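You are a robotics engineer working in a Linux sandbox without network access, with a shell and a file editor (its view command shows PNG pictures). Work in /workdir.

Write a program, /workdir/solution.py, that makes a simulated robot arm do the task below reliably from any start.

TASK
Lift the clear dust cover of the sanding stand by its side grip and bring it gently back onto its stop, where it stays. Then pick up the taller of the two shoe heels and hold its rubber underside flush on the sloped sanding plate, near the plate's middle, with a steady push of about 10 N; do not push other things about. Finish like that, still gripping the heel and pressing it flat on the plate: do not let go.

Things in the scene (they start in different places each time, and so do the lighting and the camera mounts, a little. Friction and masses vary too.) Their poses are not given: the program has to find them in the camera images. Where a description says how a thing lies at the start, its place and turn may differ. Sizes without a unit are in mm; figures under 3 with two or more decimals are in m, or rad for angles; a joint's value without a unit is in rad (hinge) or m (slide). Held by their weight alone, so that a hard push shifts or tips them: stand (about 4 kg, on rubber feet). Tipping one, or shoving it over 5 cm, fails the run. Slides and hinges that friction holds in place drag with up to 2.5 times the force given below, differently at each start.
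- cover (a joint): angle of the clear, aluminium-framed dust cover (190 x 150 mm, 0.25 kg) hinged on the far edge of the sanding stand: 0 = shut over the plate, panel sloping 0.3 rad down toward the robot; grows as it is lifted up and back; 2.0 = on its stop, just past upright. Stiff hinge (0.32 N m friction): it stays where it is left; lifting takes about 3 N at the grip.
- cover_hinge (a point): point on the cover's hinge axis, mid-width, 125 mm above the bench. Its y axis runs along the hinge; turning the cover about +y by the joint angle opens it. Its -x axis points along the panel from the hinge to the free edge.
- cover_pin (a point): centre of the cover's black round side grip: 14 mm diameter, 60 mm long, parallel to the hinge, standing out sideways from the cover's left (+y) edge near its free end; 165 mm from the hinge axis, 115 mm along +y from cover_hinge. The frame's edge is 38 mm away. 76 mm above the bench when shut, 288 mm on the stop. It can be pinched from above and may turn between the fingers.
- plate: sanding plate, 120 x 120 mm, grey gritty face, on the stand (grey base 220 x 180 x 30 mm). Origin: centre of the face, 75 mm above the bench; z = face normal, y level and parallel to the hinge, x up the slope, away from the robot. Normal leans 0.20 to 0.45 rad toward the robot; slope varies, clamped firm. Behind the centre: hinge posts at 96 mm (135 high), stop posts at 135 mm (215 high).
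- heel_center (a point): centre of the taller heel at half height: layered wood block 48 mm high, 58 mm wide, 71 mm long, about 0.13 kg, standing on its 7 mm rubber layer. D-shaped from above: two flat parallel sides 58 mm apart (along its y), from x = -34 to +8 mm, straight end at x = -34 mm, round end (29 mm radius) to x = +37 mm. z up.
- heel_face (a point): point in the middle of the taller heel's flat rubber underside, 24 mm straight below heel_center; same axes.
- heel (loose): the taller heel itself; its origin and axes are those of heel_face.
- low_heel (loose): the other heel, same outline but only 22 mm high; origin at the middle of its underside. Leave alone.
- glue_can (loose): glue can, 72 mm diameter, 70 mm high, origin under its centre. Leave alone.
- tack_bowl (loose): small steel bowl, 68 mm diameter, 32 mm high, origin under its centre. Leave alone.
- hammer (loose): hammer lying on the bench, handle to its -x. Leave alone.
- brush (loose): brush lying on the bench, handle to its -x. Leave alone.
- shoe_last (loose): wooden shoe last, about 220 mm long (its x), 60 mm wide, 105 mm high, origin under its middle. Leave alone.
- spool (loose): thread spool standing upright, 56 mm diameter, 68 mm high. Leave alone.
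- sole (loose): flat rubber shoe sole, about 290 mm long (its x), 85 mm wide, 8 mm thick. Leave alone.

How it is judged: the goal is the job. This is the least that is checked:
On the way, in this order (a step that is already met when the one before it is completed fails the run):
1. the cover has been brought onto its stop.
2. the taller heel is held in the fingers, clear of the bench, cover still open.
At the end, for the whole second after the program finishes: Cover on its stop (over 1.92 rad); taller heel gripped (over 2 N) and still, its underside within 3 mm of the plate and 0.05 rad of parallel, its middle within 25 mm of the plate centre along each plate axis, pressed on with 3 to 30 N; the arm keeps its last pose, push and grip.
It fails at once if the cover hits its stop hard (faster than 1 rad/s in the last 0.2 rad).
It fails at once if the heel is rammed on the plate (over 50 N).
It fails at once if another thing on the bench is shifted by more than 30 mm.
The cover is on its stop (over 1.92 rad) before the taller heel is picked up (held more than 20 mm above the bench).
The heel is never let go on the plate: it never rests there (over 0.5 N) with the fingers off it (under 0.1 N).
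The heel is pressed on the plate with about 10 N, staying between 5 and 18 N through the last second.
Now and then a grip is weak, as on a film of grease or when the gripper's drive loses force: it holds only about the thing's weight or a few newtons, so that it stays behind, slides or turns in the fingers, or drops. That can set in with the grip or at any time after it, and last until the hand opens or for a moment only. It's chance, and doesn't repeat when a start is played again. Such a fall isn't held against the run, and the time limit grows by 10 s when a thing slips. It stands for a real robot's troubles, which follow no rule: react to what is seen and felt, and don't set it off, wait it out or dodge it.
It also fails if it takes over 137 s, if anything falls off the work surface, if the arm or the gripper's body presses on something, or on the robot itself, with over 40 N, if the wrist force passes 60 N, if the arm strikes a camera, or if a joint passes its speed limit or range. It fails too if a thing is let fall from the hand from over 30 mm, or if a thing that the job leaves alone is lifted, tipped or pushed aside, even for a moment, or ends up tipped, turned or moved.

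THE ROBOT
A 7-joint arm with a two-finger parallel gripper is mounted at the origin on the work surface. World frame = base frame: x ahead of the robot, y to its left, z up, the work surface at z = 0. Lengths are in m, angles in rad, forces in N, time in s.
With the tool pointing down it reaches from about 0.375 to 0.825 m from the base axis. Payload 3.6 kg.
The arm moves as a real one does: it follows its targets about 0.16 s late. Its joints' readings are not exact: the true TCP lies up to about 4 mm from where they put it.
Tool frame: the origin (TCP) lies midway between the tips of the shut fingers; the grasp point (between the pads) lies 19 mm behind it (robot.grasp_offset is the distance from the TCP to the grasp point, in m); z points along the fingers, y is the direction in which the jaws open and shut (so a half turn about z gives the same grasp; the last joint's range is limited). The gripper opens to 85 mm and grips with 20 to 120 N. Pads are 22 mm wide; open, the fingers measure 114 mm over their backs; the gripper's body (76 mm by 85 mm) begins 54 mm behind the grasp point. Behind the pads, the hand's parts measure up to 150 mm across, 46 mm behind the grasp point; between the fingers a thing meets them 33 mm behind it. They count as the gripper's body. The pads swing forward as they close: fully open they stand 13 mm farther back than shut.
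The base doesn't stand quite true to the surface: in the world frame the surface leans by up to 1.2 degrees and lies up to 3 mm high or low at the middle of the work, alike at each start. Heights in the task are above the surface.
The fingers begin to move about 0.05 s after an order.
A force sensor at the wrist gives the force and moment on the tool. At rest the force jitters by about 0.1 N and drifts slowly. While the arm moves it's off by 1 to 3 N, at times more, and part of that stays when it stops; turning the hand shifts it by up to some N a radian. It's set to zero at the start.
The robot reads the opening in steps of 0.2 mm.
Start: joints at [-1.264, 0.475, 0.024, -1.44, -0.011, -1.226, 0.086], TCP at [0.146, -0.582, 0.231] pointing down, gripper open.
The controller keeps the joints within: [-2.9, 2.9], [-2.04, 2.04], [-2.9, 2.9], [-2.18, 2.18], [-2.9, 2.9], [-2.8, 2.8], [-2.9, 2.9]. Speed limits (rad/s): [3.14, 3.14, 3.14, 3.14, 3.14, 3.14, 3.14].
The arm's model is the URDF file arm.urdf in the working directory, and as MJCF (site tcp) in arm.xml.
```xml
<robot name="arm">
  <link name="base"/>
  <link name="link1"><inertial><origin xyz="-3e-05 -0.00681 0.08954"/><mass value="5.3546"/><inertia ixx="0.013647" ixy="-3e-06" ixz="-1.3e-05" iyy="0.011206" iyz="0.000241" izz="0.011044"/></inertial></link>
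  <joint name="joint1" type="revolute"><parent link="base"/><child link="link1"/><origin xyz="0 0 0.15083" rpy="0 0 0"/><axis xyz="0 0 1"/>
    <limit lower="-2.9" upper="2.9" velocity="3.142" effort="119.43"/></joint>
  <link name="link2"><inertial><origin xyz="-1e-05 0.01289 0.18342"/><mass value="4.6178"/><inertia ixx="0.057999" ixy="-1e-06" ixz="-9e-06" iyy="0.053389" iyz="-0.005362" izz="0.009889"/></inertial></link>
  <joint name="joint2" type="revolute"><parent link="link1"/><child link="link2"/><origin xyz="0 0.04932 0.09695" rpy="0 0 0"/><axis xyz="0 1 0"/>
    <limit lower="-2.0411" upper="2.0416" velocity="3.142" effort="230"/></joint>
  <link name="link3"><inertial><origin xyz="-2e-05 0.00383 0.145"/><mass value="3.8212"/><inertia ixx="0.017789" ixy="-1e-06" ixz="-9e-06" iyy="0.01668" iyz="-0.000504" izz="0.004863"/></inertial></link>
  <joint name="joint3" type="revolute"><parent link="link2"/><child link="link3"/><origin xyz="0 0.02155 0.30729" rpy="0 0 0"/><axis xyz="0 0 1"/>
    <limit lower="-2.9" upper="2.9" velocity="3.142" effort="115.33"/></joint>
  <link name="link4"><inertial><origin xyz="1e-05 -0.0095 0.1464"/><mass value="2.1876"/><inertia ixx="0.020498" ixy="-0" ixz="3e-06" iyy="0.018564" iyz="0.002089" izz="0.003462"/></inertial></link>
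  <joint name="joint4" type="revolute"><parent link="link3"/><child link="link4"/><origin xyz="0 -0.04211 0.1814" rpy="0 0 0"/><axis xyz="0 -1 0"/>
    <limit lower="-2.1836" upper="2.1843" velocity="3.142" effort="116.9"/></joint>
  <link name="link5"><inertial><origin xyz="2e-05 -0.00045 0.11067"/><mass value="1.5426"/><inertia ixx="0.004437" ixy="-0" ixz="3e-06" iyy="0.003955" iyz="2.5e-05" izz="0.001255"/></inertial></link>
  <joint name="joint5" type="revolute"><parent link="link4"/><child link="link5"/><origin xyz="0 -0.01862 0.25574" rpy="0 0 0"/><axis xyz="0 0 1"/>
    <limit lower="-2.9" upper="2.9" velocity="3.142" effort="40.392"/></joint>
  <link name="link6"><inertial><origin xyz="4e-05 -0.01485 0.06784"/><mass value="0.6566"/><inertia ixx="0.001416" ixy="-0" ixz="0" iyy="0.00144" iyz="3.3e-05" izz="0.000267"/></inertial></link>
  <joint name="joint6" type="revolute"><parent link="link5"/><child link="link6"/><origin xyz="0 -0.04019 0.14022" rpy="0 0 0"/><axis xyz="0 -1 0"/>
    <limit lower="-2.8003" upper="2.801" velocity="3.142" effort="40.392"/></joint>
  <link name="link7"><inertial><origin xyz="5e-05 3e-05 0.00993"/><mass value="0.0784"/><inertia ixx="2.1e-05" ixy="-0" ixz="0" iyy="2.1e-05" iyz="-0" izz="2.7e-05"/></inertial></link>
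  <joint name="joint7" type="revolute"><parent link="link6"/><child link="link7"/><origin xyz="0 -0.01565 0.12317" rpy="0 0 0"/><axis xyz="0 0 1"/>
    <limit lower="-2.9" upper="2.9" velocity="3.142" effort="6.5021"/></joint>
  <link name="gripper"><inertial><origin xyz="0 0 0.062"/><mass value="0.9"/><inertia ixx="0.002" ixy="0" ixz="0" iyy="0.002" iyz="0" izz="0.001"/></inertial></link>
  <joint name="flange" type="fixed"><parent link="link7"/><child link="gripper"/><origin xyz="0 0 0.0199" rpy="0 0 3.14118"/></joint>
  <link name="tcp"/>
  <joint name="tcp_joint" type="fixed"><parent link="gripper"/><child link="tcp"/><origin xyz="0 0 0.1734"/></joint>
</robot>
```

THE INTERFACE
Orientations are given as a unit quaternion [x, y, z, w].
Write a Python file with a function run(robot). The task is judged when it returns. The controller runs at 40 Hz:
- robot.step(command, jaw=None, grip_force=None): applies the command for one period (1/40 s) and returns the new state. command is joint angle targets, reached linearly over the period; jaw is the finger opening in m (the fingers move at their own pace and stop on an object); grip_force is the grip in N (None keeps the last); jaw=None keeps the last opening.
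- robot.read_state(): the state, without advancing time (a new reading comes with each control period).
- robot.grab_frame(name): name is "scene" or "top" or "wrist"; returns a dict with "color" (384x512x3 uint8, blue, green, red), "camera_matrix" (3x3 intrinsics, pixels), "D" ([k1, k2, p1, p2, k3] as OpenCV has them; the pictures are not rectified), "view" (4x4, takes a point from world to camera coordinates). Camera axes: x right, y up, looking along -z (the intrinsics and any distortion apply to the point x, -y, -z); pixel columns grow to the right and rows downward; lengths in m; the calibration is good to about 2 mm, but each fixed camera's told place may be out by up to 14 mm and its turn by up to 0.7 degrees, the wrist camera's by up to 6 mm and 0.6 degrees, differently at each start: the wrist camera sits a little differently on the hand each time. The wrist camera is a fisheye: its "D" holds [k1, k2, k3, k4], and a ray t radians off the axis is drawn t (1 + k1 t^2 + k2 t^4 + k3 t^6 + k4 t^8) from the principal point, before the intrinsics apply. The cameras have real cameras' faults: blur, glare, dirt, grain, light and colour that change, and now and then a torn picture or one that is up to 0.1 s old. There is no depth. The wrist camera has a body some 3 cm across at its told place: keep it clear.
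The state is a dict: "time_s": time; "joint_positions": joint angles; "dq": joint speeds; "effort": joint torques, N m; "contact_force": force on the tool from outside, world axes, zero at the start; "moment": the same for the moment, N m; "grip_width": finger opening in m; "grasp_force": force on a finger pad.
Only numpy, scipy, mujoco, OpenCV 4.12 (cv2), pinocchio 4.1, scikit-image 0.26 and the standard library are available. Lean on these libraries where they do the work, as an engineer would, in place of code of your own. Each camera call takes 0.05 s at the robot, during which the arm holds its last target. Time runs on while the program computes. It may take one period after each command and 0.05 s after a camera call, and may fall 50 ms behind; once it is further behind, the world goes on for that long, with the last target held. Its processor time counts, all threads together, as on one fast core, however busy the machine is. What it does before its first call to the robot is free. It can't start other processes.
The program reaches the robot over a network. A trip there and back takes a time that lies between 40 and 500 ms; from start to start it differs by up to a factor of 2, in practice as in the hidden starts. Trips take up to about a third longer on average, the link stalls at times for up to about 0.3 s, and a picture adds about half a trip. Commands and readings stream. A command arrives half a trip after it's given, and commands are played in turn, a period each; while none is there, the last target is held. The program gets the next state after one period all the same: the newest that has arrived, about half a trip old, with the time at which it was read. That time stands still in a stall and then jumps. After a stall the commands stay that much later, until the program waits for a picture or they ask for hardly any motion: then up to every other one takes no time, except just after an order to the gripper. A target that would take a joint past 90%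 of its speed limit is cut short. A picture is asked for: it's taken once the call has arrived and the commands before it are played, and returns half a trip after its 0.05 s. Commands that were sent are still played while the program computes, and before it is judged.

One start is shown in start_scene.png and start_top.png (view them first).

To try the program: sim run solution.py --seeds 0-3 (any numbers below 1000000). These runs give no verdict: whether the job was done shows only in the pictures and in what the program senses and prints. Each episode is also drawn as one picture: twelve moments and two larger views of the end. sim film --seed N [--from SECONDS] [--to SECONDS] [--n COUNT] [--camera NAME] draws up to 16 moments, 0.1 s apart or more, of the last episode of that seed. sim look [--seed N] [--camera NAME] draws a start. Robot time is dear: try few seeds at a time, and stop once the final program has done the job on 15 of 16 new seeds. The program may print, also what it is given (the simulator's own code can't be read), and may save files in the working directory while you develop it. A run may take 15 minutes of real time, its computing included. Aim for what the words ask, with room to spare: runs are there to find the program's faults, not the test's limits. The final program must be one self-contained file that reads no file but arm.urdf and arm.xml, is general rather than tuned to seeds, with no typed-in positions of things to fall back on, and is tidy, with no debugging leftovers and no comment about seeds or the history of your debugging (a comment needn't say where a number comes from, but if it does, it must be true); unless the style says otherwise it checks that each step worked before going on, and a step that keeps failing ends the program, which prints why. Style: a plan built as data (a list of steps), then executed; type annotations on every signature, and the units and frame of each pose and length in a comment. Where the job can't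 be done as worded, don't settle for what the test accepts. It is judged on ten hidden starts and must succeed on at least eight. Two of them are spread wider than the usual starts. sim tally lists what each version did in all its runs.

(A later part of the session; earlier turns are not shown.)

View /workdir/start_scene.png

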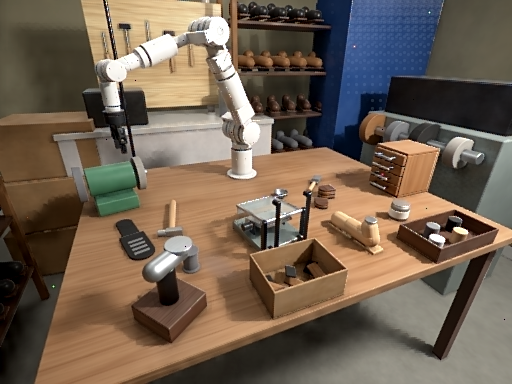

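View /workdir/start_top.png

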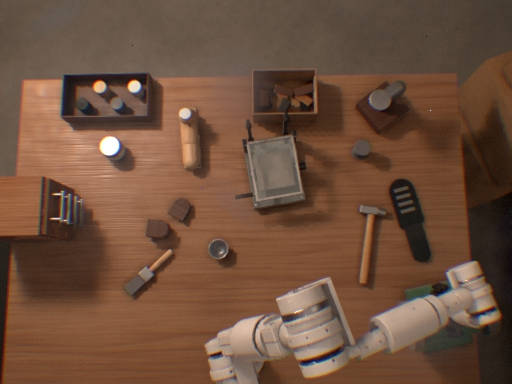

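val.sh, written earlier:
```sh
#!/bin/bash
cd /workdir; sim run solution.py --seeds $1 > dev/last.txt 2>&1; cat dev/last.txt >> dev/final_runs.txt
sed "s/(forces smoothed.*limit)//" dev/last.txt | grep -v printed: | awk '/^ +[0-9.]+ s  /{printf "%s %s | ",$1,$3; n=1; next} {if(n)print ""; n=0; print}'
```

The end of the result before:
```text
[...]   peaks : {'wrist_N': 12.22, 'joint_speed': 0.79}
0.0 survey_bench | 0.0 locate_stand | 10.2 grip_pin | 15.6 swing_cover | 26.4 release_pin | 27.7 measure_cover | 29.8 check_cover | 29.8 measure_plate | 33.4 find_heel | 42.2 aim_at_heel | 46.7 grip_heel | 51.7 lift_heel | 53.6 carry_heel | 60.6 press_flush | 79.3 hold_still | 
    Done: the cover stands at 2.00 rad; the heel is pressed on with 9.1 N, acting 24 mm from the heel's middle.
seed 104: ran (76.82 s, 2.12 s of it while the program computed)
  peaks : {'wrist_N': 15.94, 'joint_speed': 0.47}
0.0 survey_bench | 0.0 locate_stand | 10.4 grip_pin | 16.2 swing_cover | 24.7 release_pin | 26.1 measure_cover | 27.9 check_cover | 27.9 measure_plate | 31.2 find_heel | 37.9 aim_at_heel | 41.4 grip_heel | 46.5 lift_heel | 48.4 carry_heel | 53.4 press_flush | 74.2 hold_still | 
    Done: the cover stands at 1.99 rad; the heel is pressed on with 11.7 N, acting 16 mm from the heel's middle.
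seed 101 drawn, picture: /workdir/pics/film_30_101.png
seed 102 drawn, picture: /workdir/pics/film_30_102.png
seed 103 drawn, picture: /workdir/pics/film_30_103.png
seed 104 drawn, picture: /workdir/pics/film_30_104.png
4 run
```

```bash
cd /workdir && sim film --seed 101 --from 0 --to 76 --n 2 --camera top; python3 -c "
import cv2,glob,os
f=max(glob.glob('pics/part_*_101.png'),key=os.path.getmtime); print(f,cv2.imread(f).shape, cv2.imread('pics/film_30_101.png').shape)"
```

```text
picture: /workdir/pics/part_3_101.png
pics/part_3_101.png (450, 1200, 3) (1125, 1200, 3)
```

```bash
cd /workdir && cat > dev/verify.py <<'E'
import sys,re,glob,os,subprocess,cv2,numpy as np
T=dict(re.findall(r'seed (\d+): \w+ \(([\d.]+) s',open('dev/final_runs.txt').read())); rows=[]
for s in sys.argv[1:]:
    o=subprocess.run(['sim','film','--seed',s,'--from','0','--to',T[s],'--n','2','--camera','top'],capture_output=True,text=True).stdout
    im=cv2.imread(o.split()[-1]); a,b=im[:,:600],im[:,600:]
    g=lambda x:cv2.cvtColor(x,cv2.COLOR_BGR2GRAY)
    mix=np.dstack([g(a),g(a),g(b)])
    end=cv2.imread(max(glob.glob(f'pics/film_*_{s}.png'),key=os.path.getmtime))[675:,:600]
    r=np.hstack([cv2.resize(mix[50:350],None,fx=1.5,fy=1.5,interpolation=cv2.INTER_CUBIC),end]); cv2.putText(r,s,(10,30),0,1,(0,255,0),2); rows.append(r)
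cv2.imwrite('dev/m.png',np.vstack(rows))
E
python3 dev/verify.py 101 102 103 104
```

View /workdir/dev/m.png

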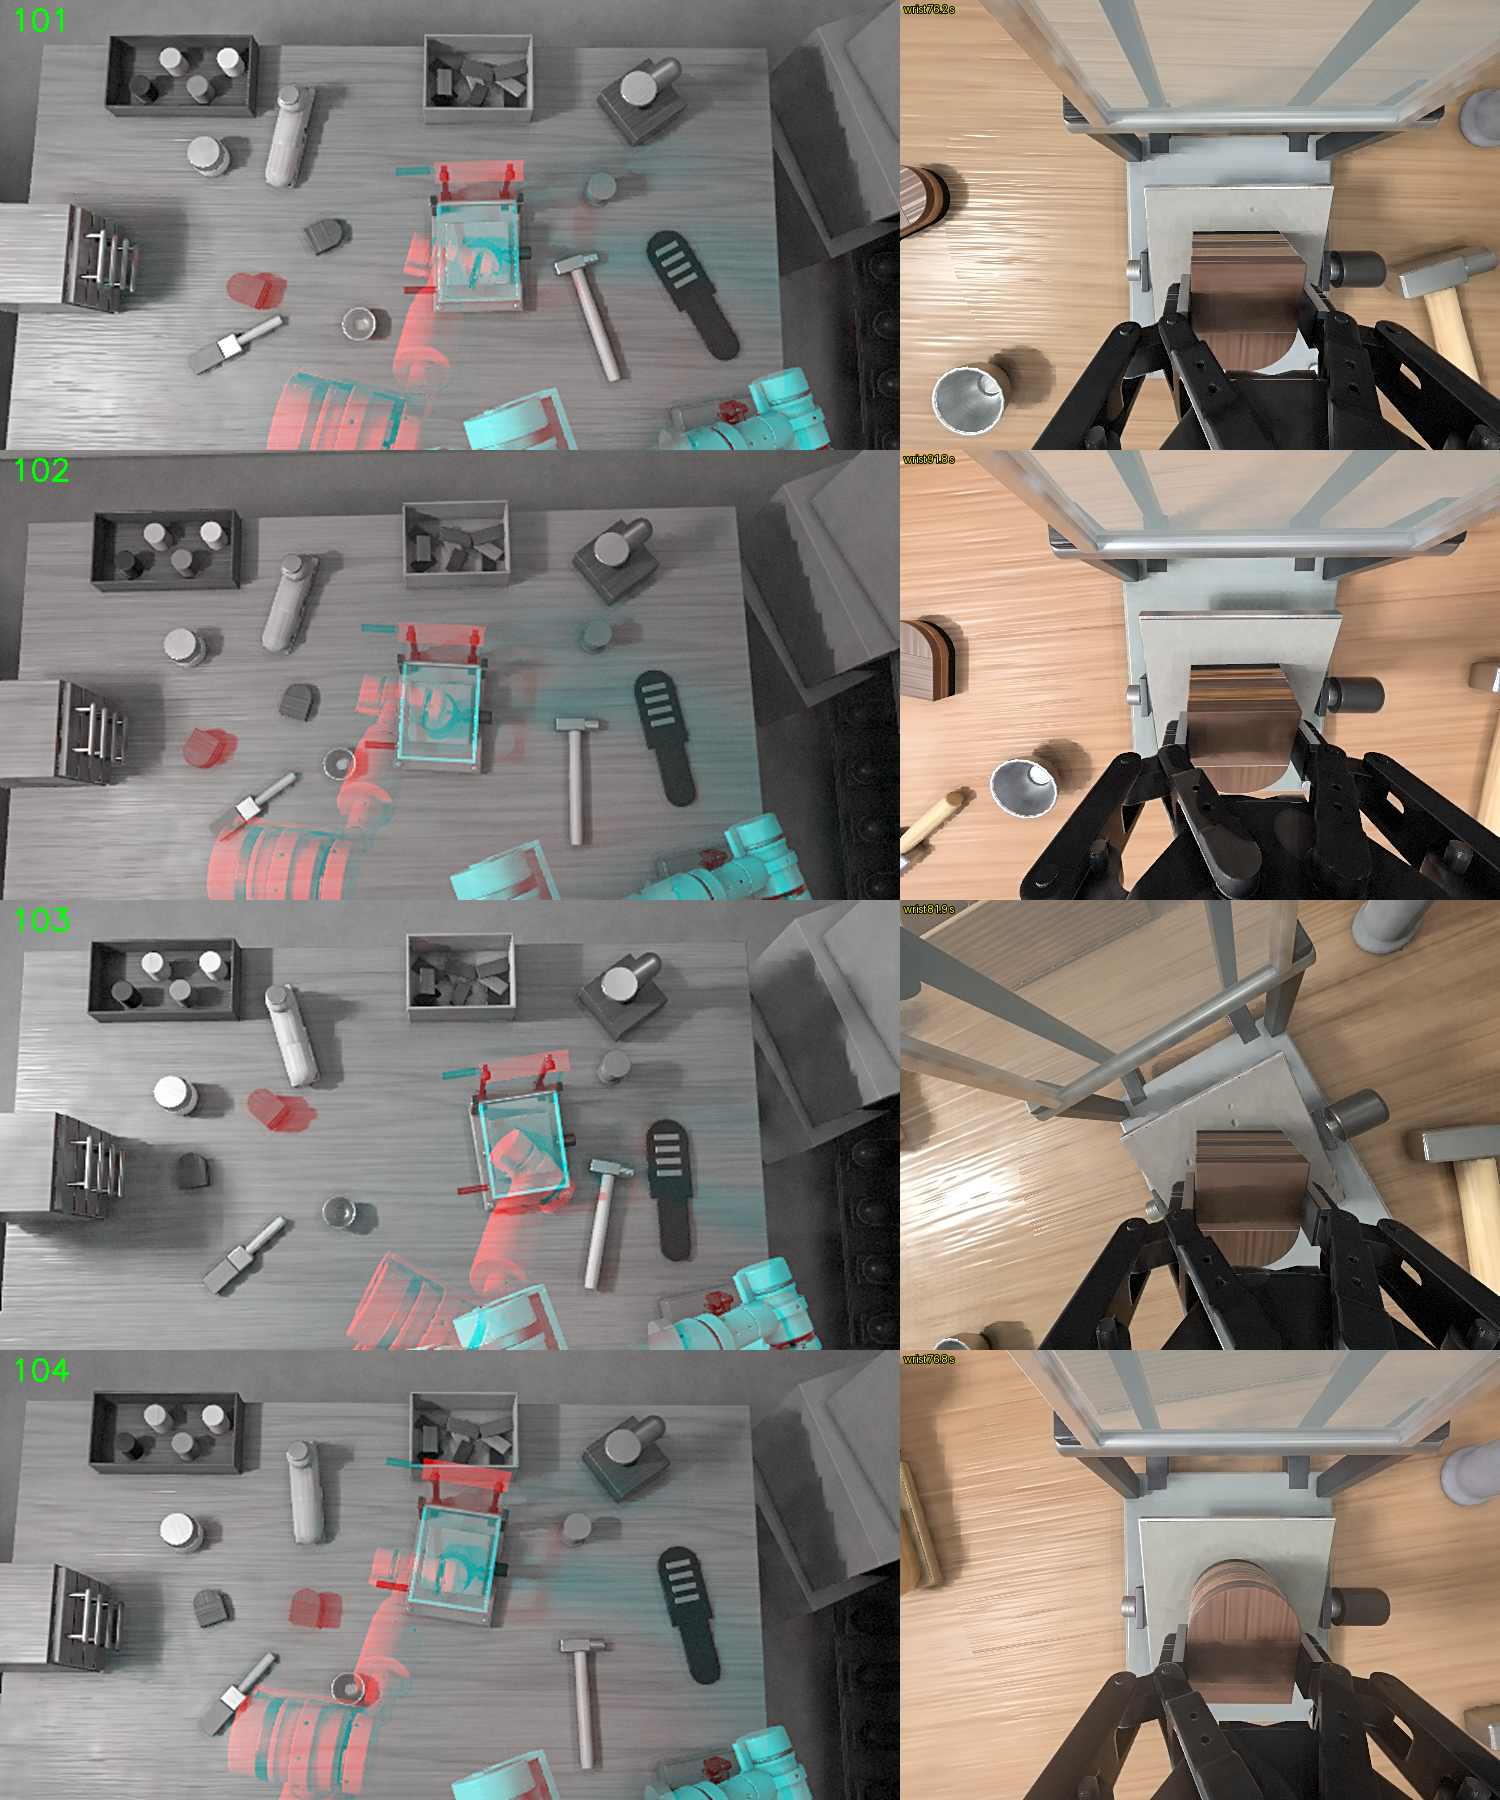

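```bash
cd /workdir && dev/val.sh 105-108 && python3 dev/verify.py 105 106 107 108
```

View /workdir/dev/m.png

```text
seed 105: ran (76.82 s, 2.1 s of it while the program computed)
  peaks : {'wrist_N': 16.64, 'joint_speed': 0.6}
0.0 survey_bench | 0.0 locate_stand | 10.5 grip_pin | 16.3 swing_cover | 26.3 release_pin | 27.7 measure_cover | 29.5 check_cover | 29.5 measure_plate | 32.7 find_heel | 39.6 aim_at_heel | 43.5 grip_heel | 48.4 lift_heel | 50.3 carry_heel | 56.0 press_flush | 74.3 hold_still | 
    Done: the cover stands at 2.00 rad; the heel is pressed on with 10.9 N, acting 15 mm from the heel's middle.
seed 106: ran (75.13 s, 2.04 s of it while the program computed)
  peaks : {'wrist_N': 15.43, 'joint_speed': 0.45}
0.0 survey_bench | 0.0 locate_stand | 10.0 grip_pin | 15.8 swing_cover | 24.4 release_pin | 25.8 measure_cover | 27.8 check_cover | 27.8 measure_plate | 31.4 find_heel | 40.3 aim_at_heel | 43.6 grip_heel | 48.5 lift_heel | 50.4 carry_heel | 58.0 press_flush | 72.6 hold_still | 
    Done: the cover stands at 2.00 rad; the heel is pressed on with 9.4 N, acting 16 mm from the heel's middle.
seed 107: ran (74.84 s, 2.07 s of it while the program computed)
  peaks : {'wrist_N': 17.82, 'joint_speed': 0.58}
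0.0 survey_bench | 0.0 locate_stand | 9.6 grip_pin | 14.8 swing_cover | 23.4 release_pin | 24.6 measure_cover | 26.6 check_cover | 26.6 measure_plate | 29.9 find_heel | 36.8 aim_at_heel | 40.4 grip_heel | 45.0 lift_heel | 46.7 carry_heel | 52.0 press_flush | 72.4 hold_still | 
    Done: the cover stands at 2.00 rad; the heel is pressed on with 9.7 N, acting 19 mm from the heel's middle.
seed 108: ran (86.8 s, 2.21 s of it while the program computed)
  peaks : {'wrist_N': 13.54, 'joint_speed': 0.65}
0.0 survey_bench | 0.0 locate_stand | 9.6 grip_pin | 15.1 swing_cover | 26.6 release_pin | 27.9 measure_cover | 29.7 check_cover | 29.7 measure_plate | 33.0 find_heel | 41.3 aim_at_heel | 45.5 grip_heel | 50.2 lift_heel | 52.0 carry_heel | 58.5 press_flush | 84.3 hold_still | 
    Done: the cover stands at 2.00 rad; the heel is pressed on with 8.9 N, acting 21 mm from the heel's middle.
seed 105 drawn, picture: /workdir/pics/film_34_105.png
seed 106 drawn, picture: /workdir/pics/film_34_106.png
seed 107 drawn, picture: /workdir/pics/film_34_107.png
seed 108 drawn, picture: /workdir/pics/film_34_108.png
4 run
```

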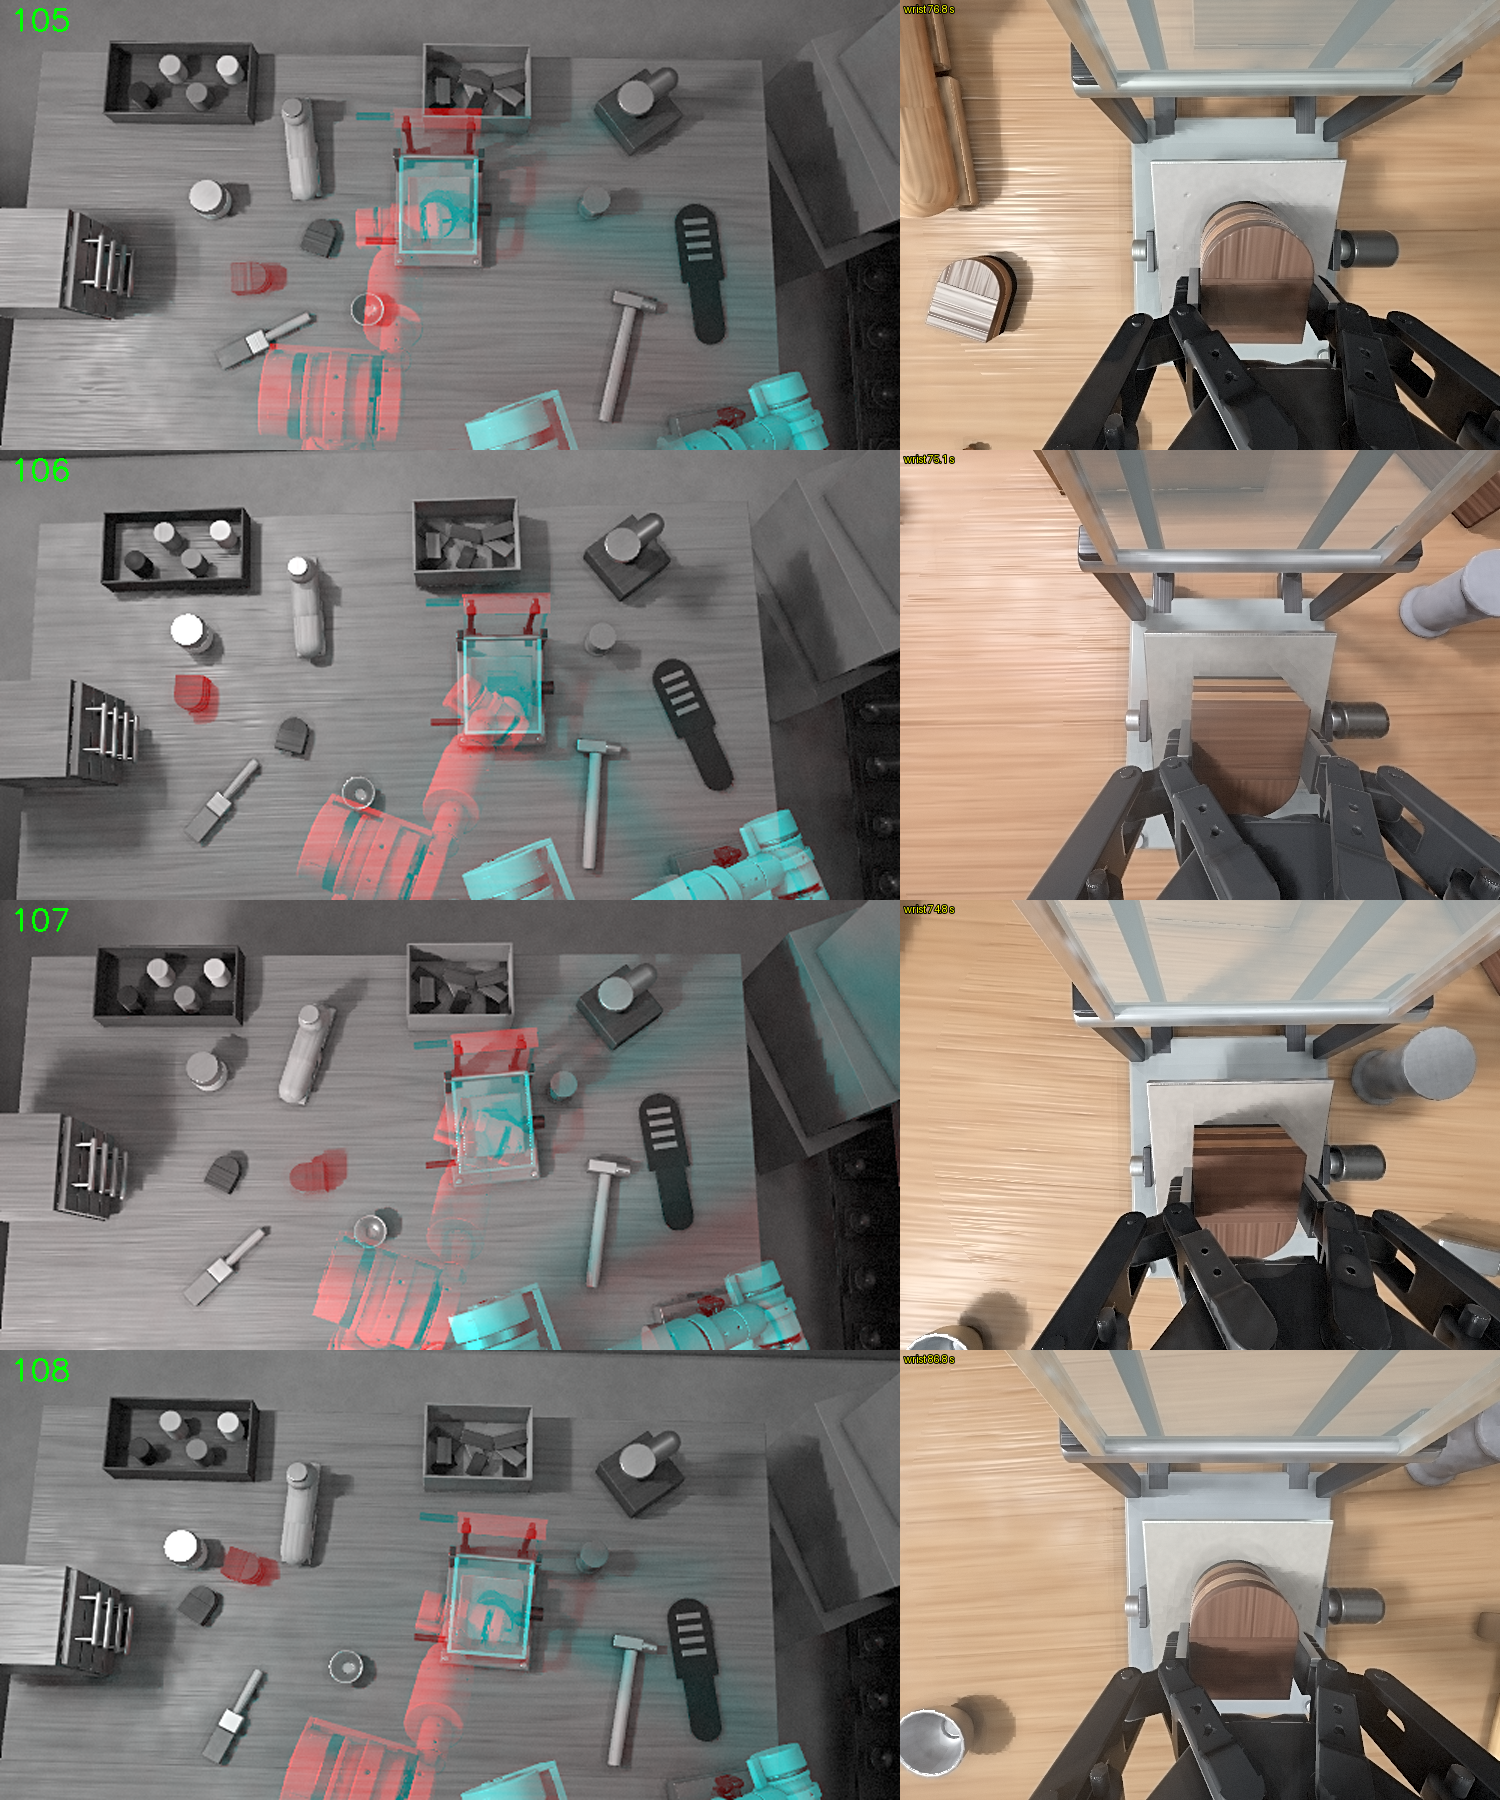

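```bash
cd /workdir && dev/val.sh 109-112 && python3 dev/verify.py 109 110 111 112
```

View /workdir/dev/m.png

```text
seed 109: ran (72.46 s, 2.04 s of it while the program computed)
  peaks : {'wrist_N': 14.61, 'joint_speed': 0.45}
0.0 survey_bench | 0.0 locate_stand | 10.7 grip_pin | 16.5 swing_cover | 25.8 release_pin | 27.1 measure_cover | 28.9 check_cover | 28.9 measure_plate | 32.3 find_heel | 39.0 aim_at_heel | 42.6 grip_heel | 47.5 lift_heel | 49.3 carry_heel | 54.5 press_flush | 69.9 hold_still | 
    Done: the cover stands at 2.00 rad; the heel is pressed on with 12.2 N, acting 12 mm from the heel's middle.
seed 110: ran (67.78 s, 2.08 s of it while the program computed)
  peaks : {'wrist_N': 14.23, 'joint_speed': 0.59}
0.0 survey_bench | 0.0 locate_stand | 9.3 grip_pin | 14.6 swing_cover | 22.2 release_pin | 23.5 measure_cover | 25.3 check_cover | 25.3 measure_plate | 28.6 find_heel | 35.3 aim_at_heel | 39.6 grip_heel | 44.2 lift_heel | 45.9 carry_heel | 52.7 press_flush | 65.3 hold_still | 
    Done: the cover stands at 2.00 rad; the heel is pressed on with 11.3 N, acting 20 mm from the heel's middle.
seed 111: ran (78.69 s, 2.65 s of it while the program computed)
  peaks : {'wrist_N': 15.77, 'joint_speed': 0.46}
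0.0 survey_bench | 0.0 locate_stand | 9.4 grip_pin | 14.7 swing_cover | 23.4 release_pin | 24.6 measure_cover | 27.1 check_cover | 27.1 measure_plate | 30.4 find_heel | 37.3 aim_at_heel | 40.8 grip_heel | 45.4 lift_heel | 
             failed: the grip on the heel has gone weak
51.2 aim_at_heel | 52.4 grip_heel | 57.2 lift_heel | 58.8 carry_heel | 64.1 press_flush | 76.2 hold_still | 
    Done: the cover stands at 2.00 rad; the heel is pressed on with 10.0 N, acting 23 mm from the heel's middle.
seed 112: ran (79.32 s, 2.37 s of it while the program computed)
  peaks : {'wrist_N': 16.02, 'joint_speed': 0.6}
0.0 survey_bench | 0.0 locate_stand | 8.9 grip_pin | 14.1 swing_cover | 23.5 release_pin | 24.7 measure_cover | 26.4 check_cover | 26.4 measure_plate | 29.0 find_heel | 35.6 aim_at_heel | 40.0 grip_heel | 44.2 lift_heel | 45.6 carry_heel | 50.8 press_flush | 76.9 hold_still | 
    Done: the cover stands at 2.00 rad; the heel is pressed on with 10.8 N, acting 22 mm from the heel's middle.
seed 109 drawn, picture: /workdir/pics/film_38_109.png
seed 110 drawn, picture: /workdir/pics/film_38_110.png
seed 111 drawn, picture: /workdir/pics/film_38_111.png
seed 112 drawn, picture: /workdir/pics/film_38_112.png
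4 run
```

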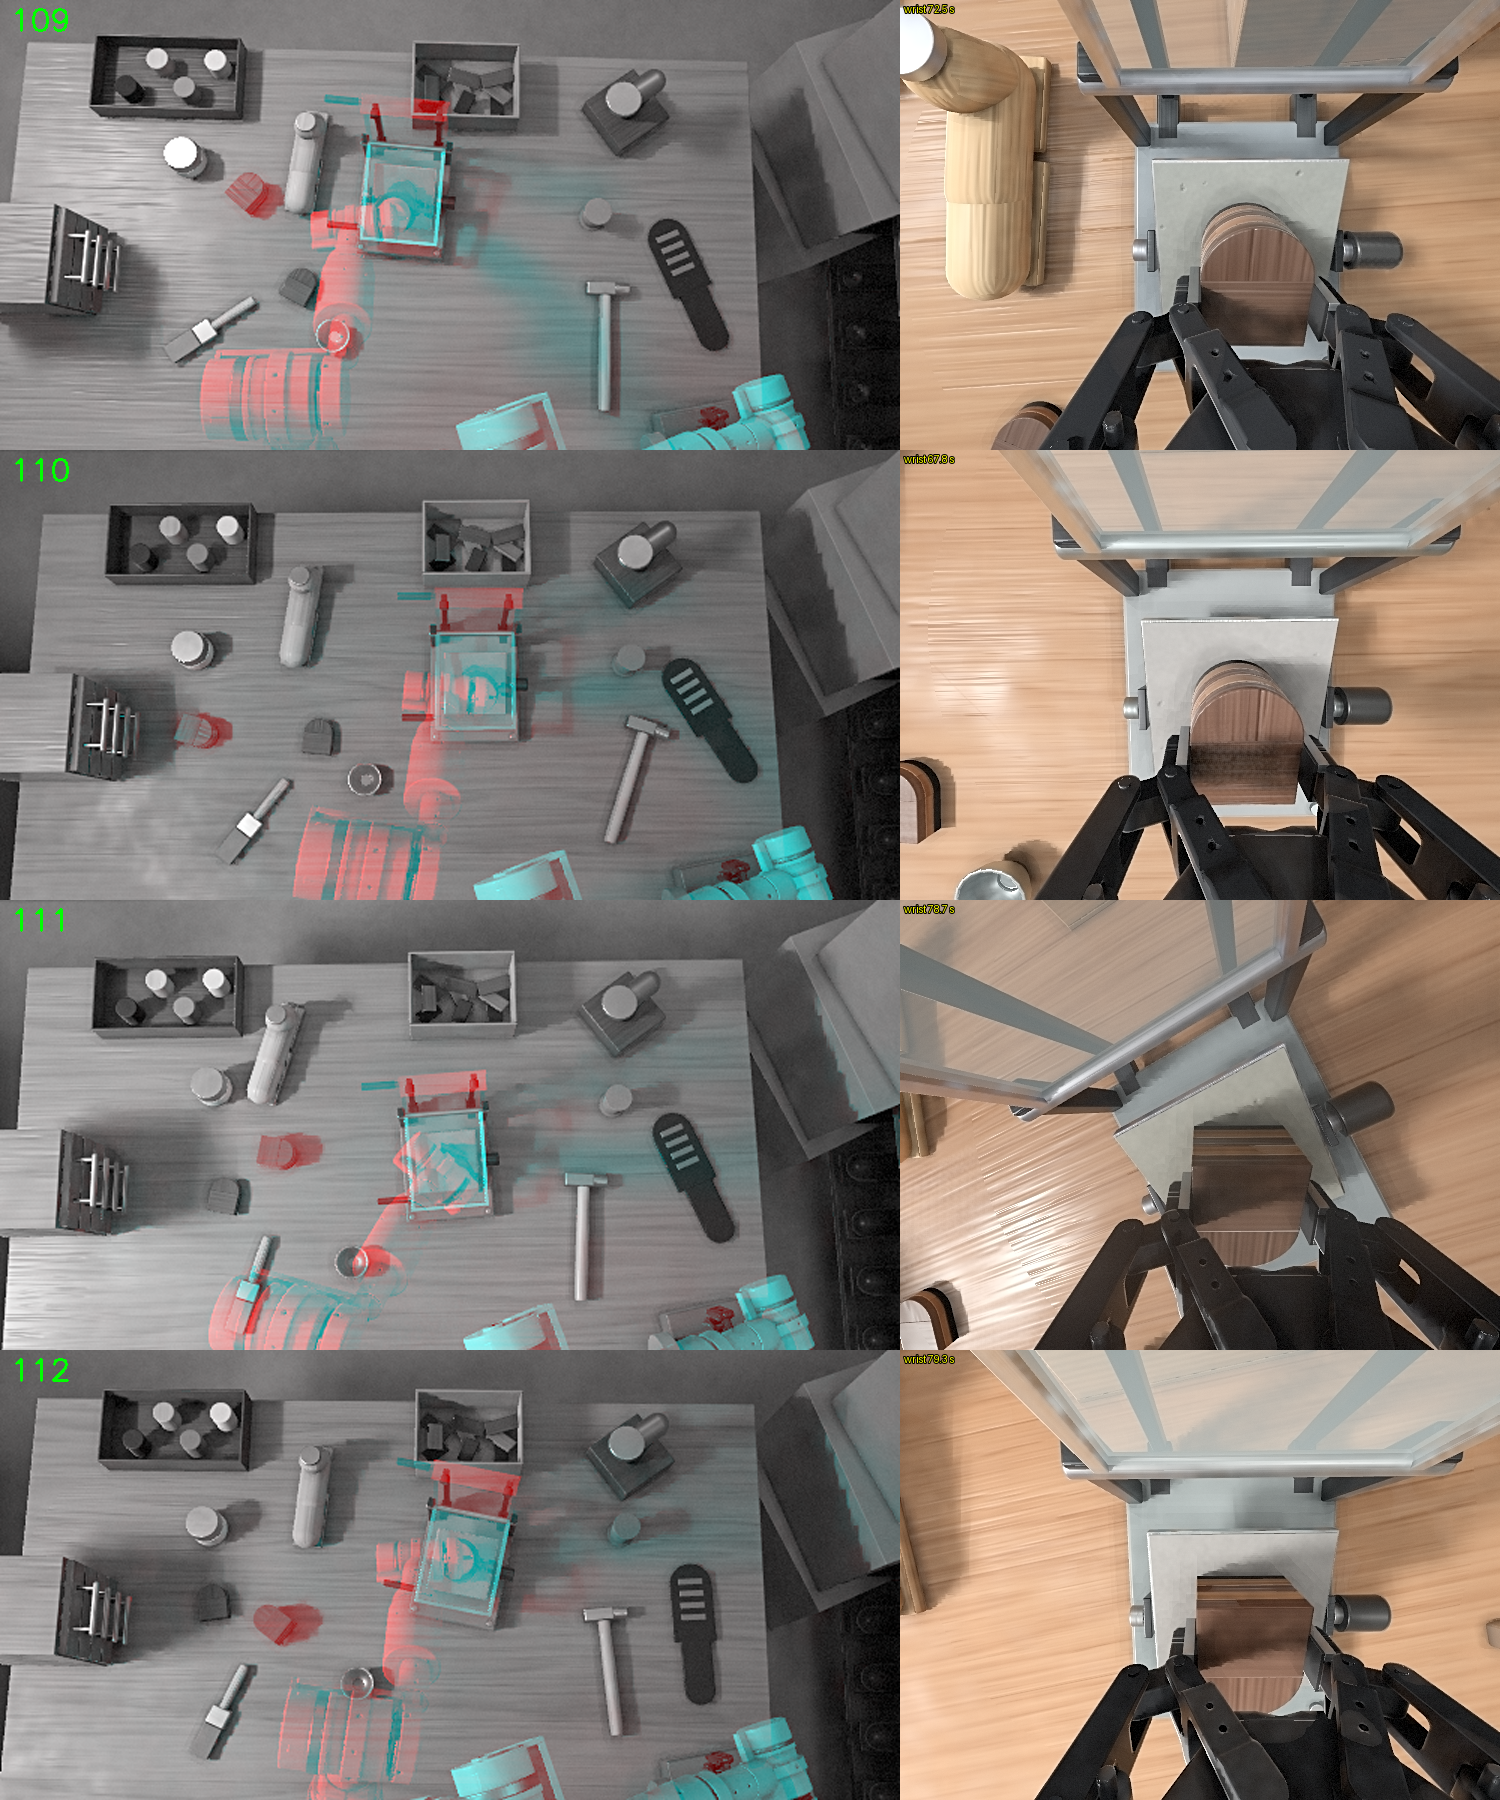

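```bash
cd /workdir && dev/val.sh 113-116 && python3 dev/verify.py 113 114 115 116
```

View /workdir/dev/m.png

```text
seed 113: ran (75.06 s, 2.85 s of it while the program computed)
  peaks : {'wrist_N': 14.88, 'joint_speed': 0.42}
0.0 survey_bench | 0.0 locate_stand | 10.3 grip_pin | 15.8 swing_cover | 23.1 release_pin | 24.4 measure_cover | 26.4 check_cover | 26.4 measure_plate | 29.7 find_heel | 37.0 aim_at_heel | 40.4 grip_heel | 45.0 lift_heel | 
             failed: the grip on the heel has gone weak
48.3 aim_at_heel | 49.6 grip_heel | 54.5 lift_heel | 56.2 carry_heel | 63.0 press_flush | 72.5 hold_still | 
    Done: the cover stands at 1.99 rad; the heel is pressed on with 9.4 N, acting 24 mm from the heel's middle.
seed 114: ran (71.36 s, 1.97 s of it while the program computed)
  peaks : {'wrist_N': 15.9, 'joint_speed': 0.6}
0.0 survey_bench | 0.0 locate_stand | 9.1 grip_pin | 14.4 swing_cover | 22.5 release_pin | 23.8 measure_cover | 25.7 check_cover | 25.7 measure_plate | 28.9 find_heel | 36.5 aim_at_heel | 40.5 grip_heel | 45.0 lift_heel | 46.6 carry_heel | 53.3 press_flush | 68.9 hold_still | 
    Done: the cover stands at 2.00 rad; the heel is pressed on with 10.0 N, acting 22 mm from the heel's middle.
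seed 115: ran (83.53 s, 2.5 s of it while the program computed)
  peaks : {'wrist_N': 19.6, 'joint_speed': 0.54}
0.0 survey_bench | 0.0 locate_stand | 11.0 grip_pin | 16.9 swing_cover | 27.4 release_pin | 28.8 measure_cover | 31.3 check_cover | 31.3 measure_plate | 34.7 find_heel | 42.1 aim_at_heel | 46.0 grip_heel | 51.0 lift_heel | 53.0 carry_heel | 58.3 press_flush | 80.9 hold_still | 
    Done: the cover stands at 2.00 rad; the heel is pressed on with 11.2 N, acting 21 mm from the heel's middle.
seed 116: ran (72.27 s, 2.63 s of it while the program computed)
  peaks : {'wrist_N': 14.35, 'joint_speed': 0.58}
0.0 survey_bench | 0.0 locate_stand | 9.6 grip_pin | 14.8 swing_cover | 22.8 release_pin | 24.0 measure_cover | 25.9 check_cover | 25.9 measure_plate | 28.9 find_heel | 
             failed: no heel of the taller one's height in this area
34.8 find_heel | 41.3 aim_at_heel | 45.0 grip_heel | 49.6 lift_heel | 51.3 carry_heel | 57.1 press_flush | 69.8 hold_still | 
    Done: the cover stands at 2.01 rad; the heel is pressed on with 10.9 N, acting 21 mm from the heel's middle.
seed 113 drawn, picture: /workdir/pics/film_42_113.png
seed 114 drawn, picture: /workdir/pics/film_42_114.png
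seed 115 drawn, picture: /workdir/pics/film_42_115.png
seed 116 drawn, picture: /workdir/pics/film_42_116.png
4 run
```

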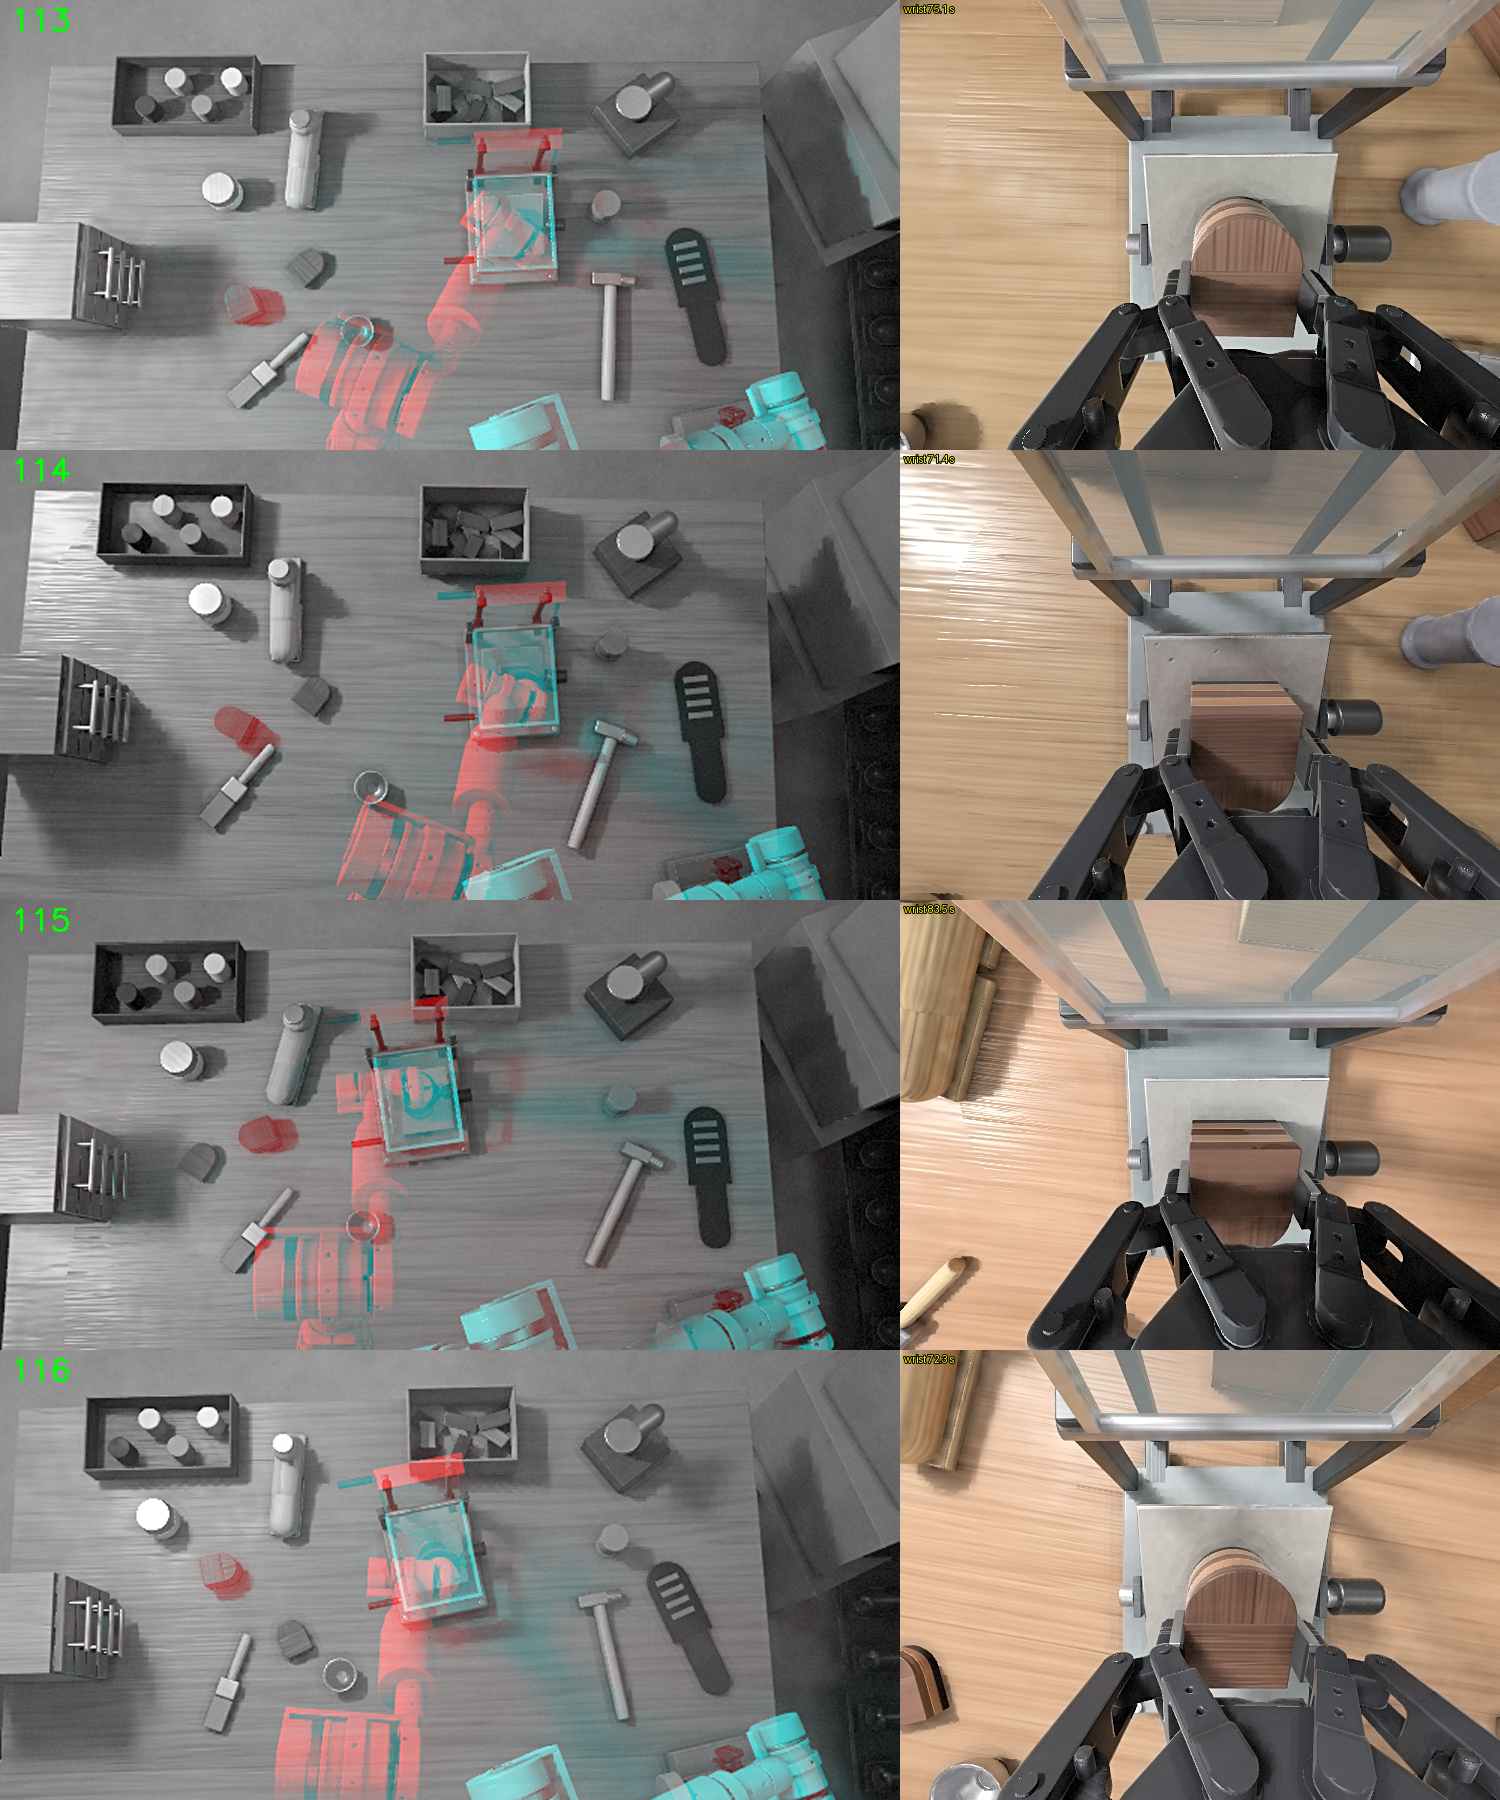

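```bash
cd /workdir && sim tally | tail -25; python3 - <<'E'
import subprocess,cv2,numpy as np
o=subprocess.run('sim film --seed 115 --from 0 --to 42 --n 2 --camera top'.split(),capture_output=True,text=True).stdout
im=cv2.imread(o.split()[-1]); a,b=im[100:250,210:350],im[100:250,810:950]
g=lambda x:cv2.cvtColor(x,cv2.COLOR_BGR2GRAY)
cv2.imwrite('dev/m.png',cv2.resize(np.hstack([a,b,np.dstack([g(a),g(a),g(b)])]),None,fx=4,fy=4,interpolation=cv2.INTER_CUBIC))
E
grep -n -i -E "seed|debug|todo" solution.py; grep -n -E "open\(|from_xml" solution.py; cat src/*.py | cmp - solution.py && wc -l solution.py
```

View /workdir/dev/m.png

```text
versions 1-2: 3 runs
version 3, dev/prog.py: 2 runs, on seeds 1-2; peak wrist force 32 N, highest fall 0 mm, largest shift of a thing to be left alone 0 mm
version 4, dev/prog.py: 1 runs, on seeds 1; peak wrist force 28 N, highest fall 0 mm, largest shift of a thing to be left alone 0 mm
version 5, dev/prog.py: 1 runs, on seeds 0; peak wrist force 42 N, highest fall 0 mm, largest shift of a thing to be left alone 0 mm
version 6, dev/prog.py: 2 runs, on seeds 3-4; peak wrist force 16 N, highest fall 0 mm, largest shift of a thing to be left alone 0 mm
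version 7, dev/prog.py: 3 runs, on seeds 3,5,30; peak wrist force 17 N, highest fall 2 mm, largest shift of a thing to be left alone 0 mm
version 8, dev/prog.py: 6 runs, on seeds 6-7,9,13,25,28; peak wrist force 60 N, highest fall 2 mm, largest shift of a thing to be left alone 0 mm
version 9, dev/prog.py: 1 runs, on seeds 25; peak wrist force 2 N, highest fall 0 mm, largest shift of a thing to be left alone 0 mm
version 10, dev/prog.py: 4 runs, on seeds 1,6,25,36; peak wrist force 18 N, highest fall 0 mm, largest shift of a thing to be left alone 0 mm
version 11, dev/x1.py: 1 runs, on seeds 36; peak wrist force 36 N, highest fall 0 mm, largest shift of a thing to be left alone 0 mm
version 12, dev/x1.py: 1 runs, on seeds 36; peak wrist force 24 N, highest fall 82 mm, largest shift of a thing to be left alone 12 mm
version 13, dev/x1.py: 1 runs, on seeds 25; peak wrist force 19 N, highest fall 93 mm, largest shift of a thing to be left alone 0 mm
version 14, solution.py as it stands: 16 runs, on seeds 101-116; peak wrist force 20 N, highest fall 0 mm, largest shift of a thing to be left alone 0 mm
667:        self.model = mujoco.MjModel.from_xml_path("arm.xml")
775:    def open(self, width: float) -> None:
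995:    job.arm.open(PIN_OPENING)
1344:    arm.open(HEEL_OPENING)
1430 solution.py
```

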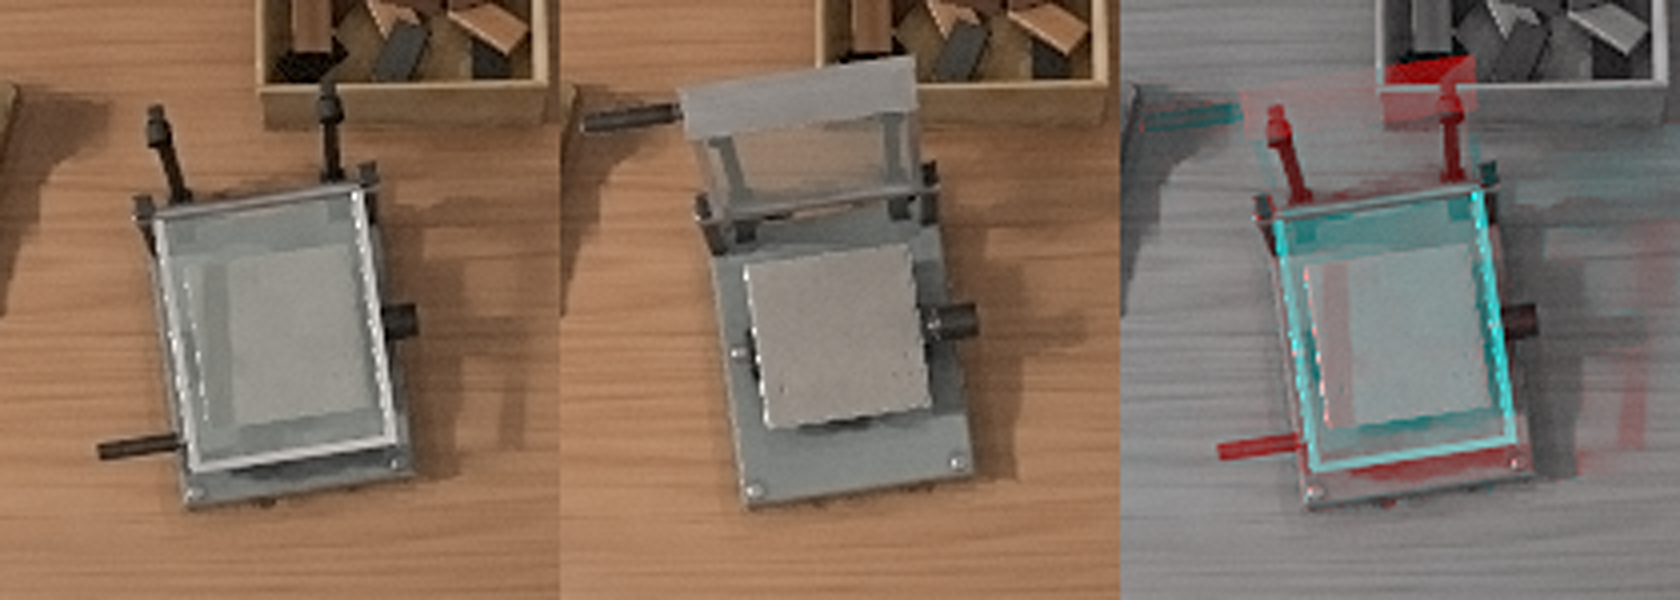

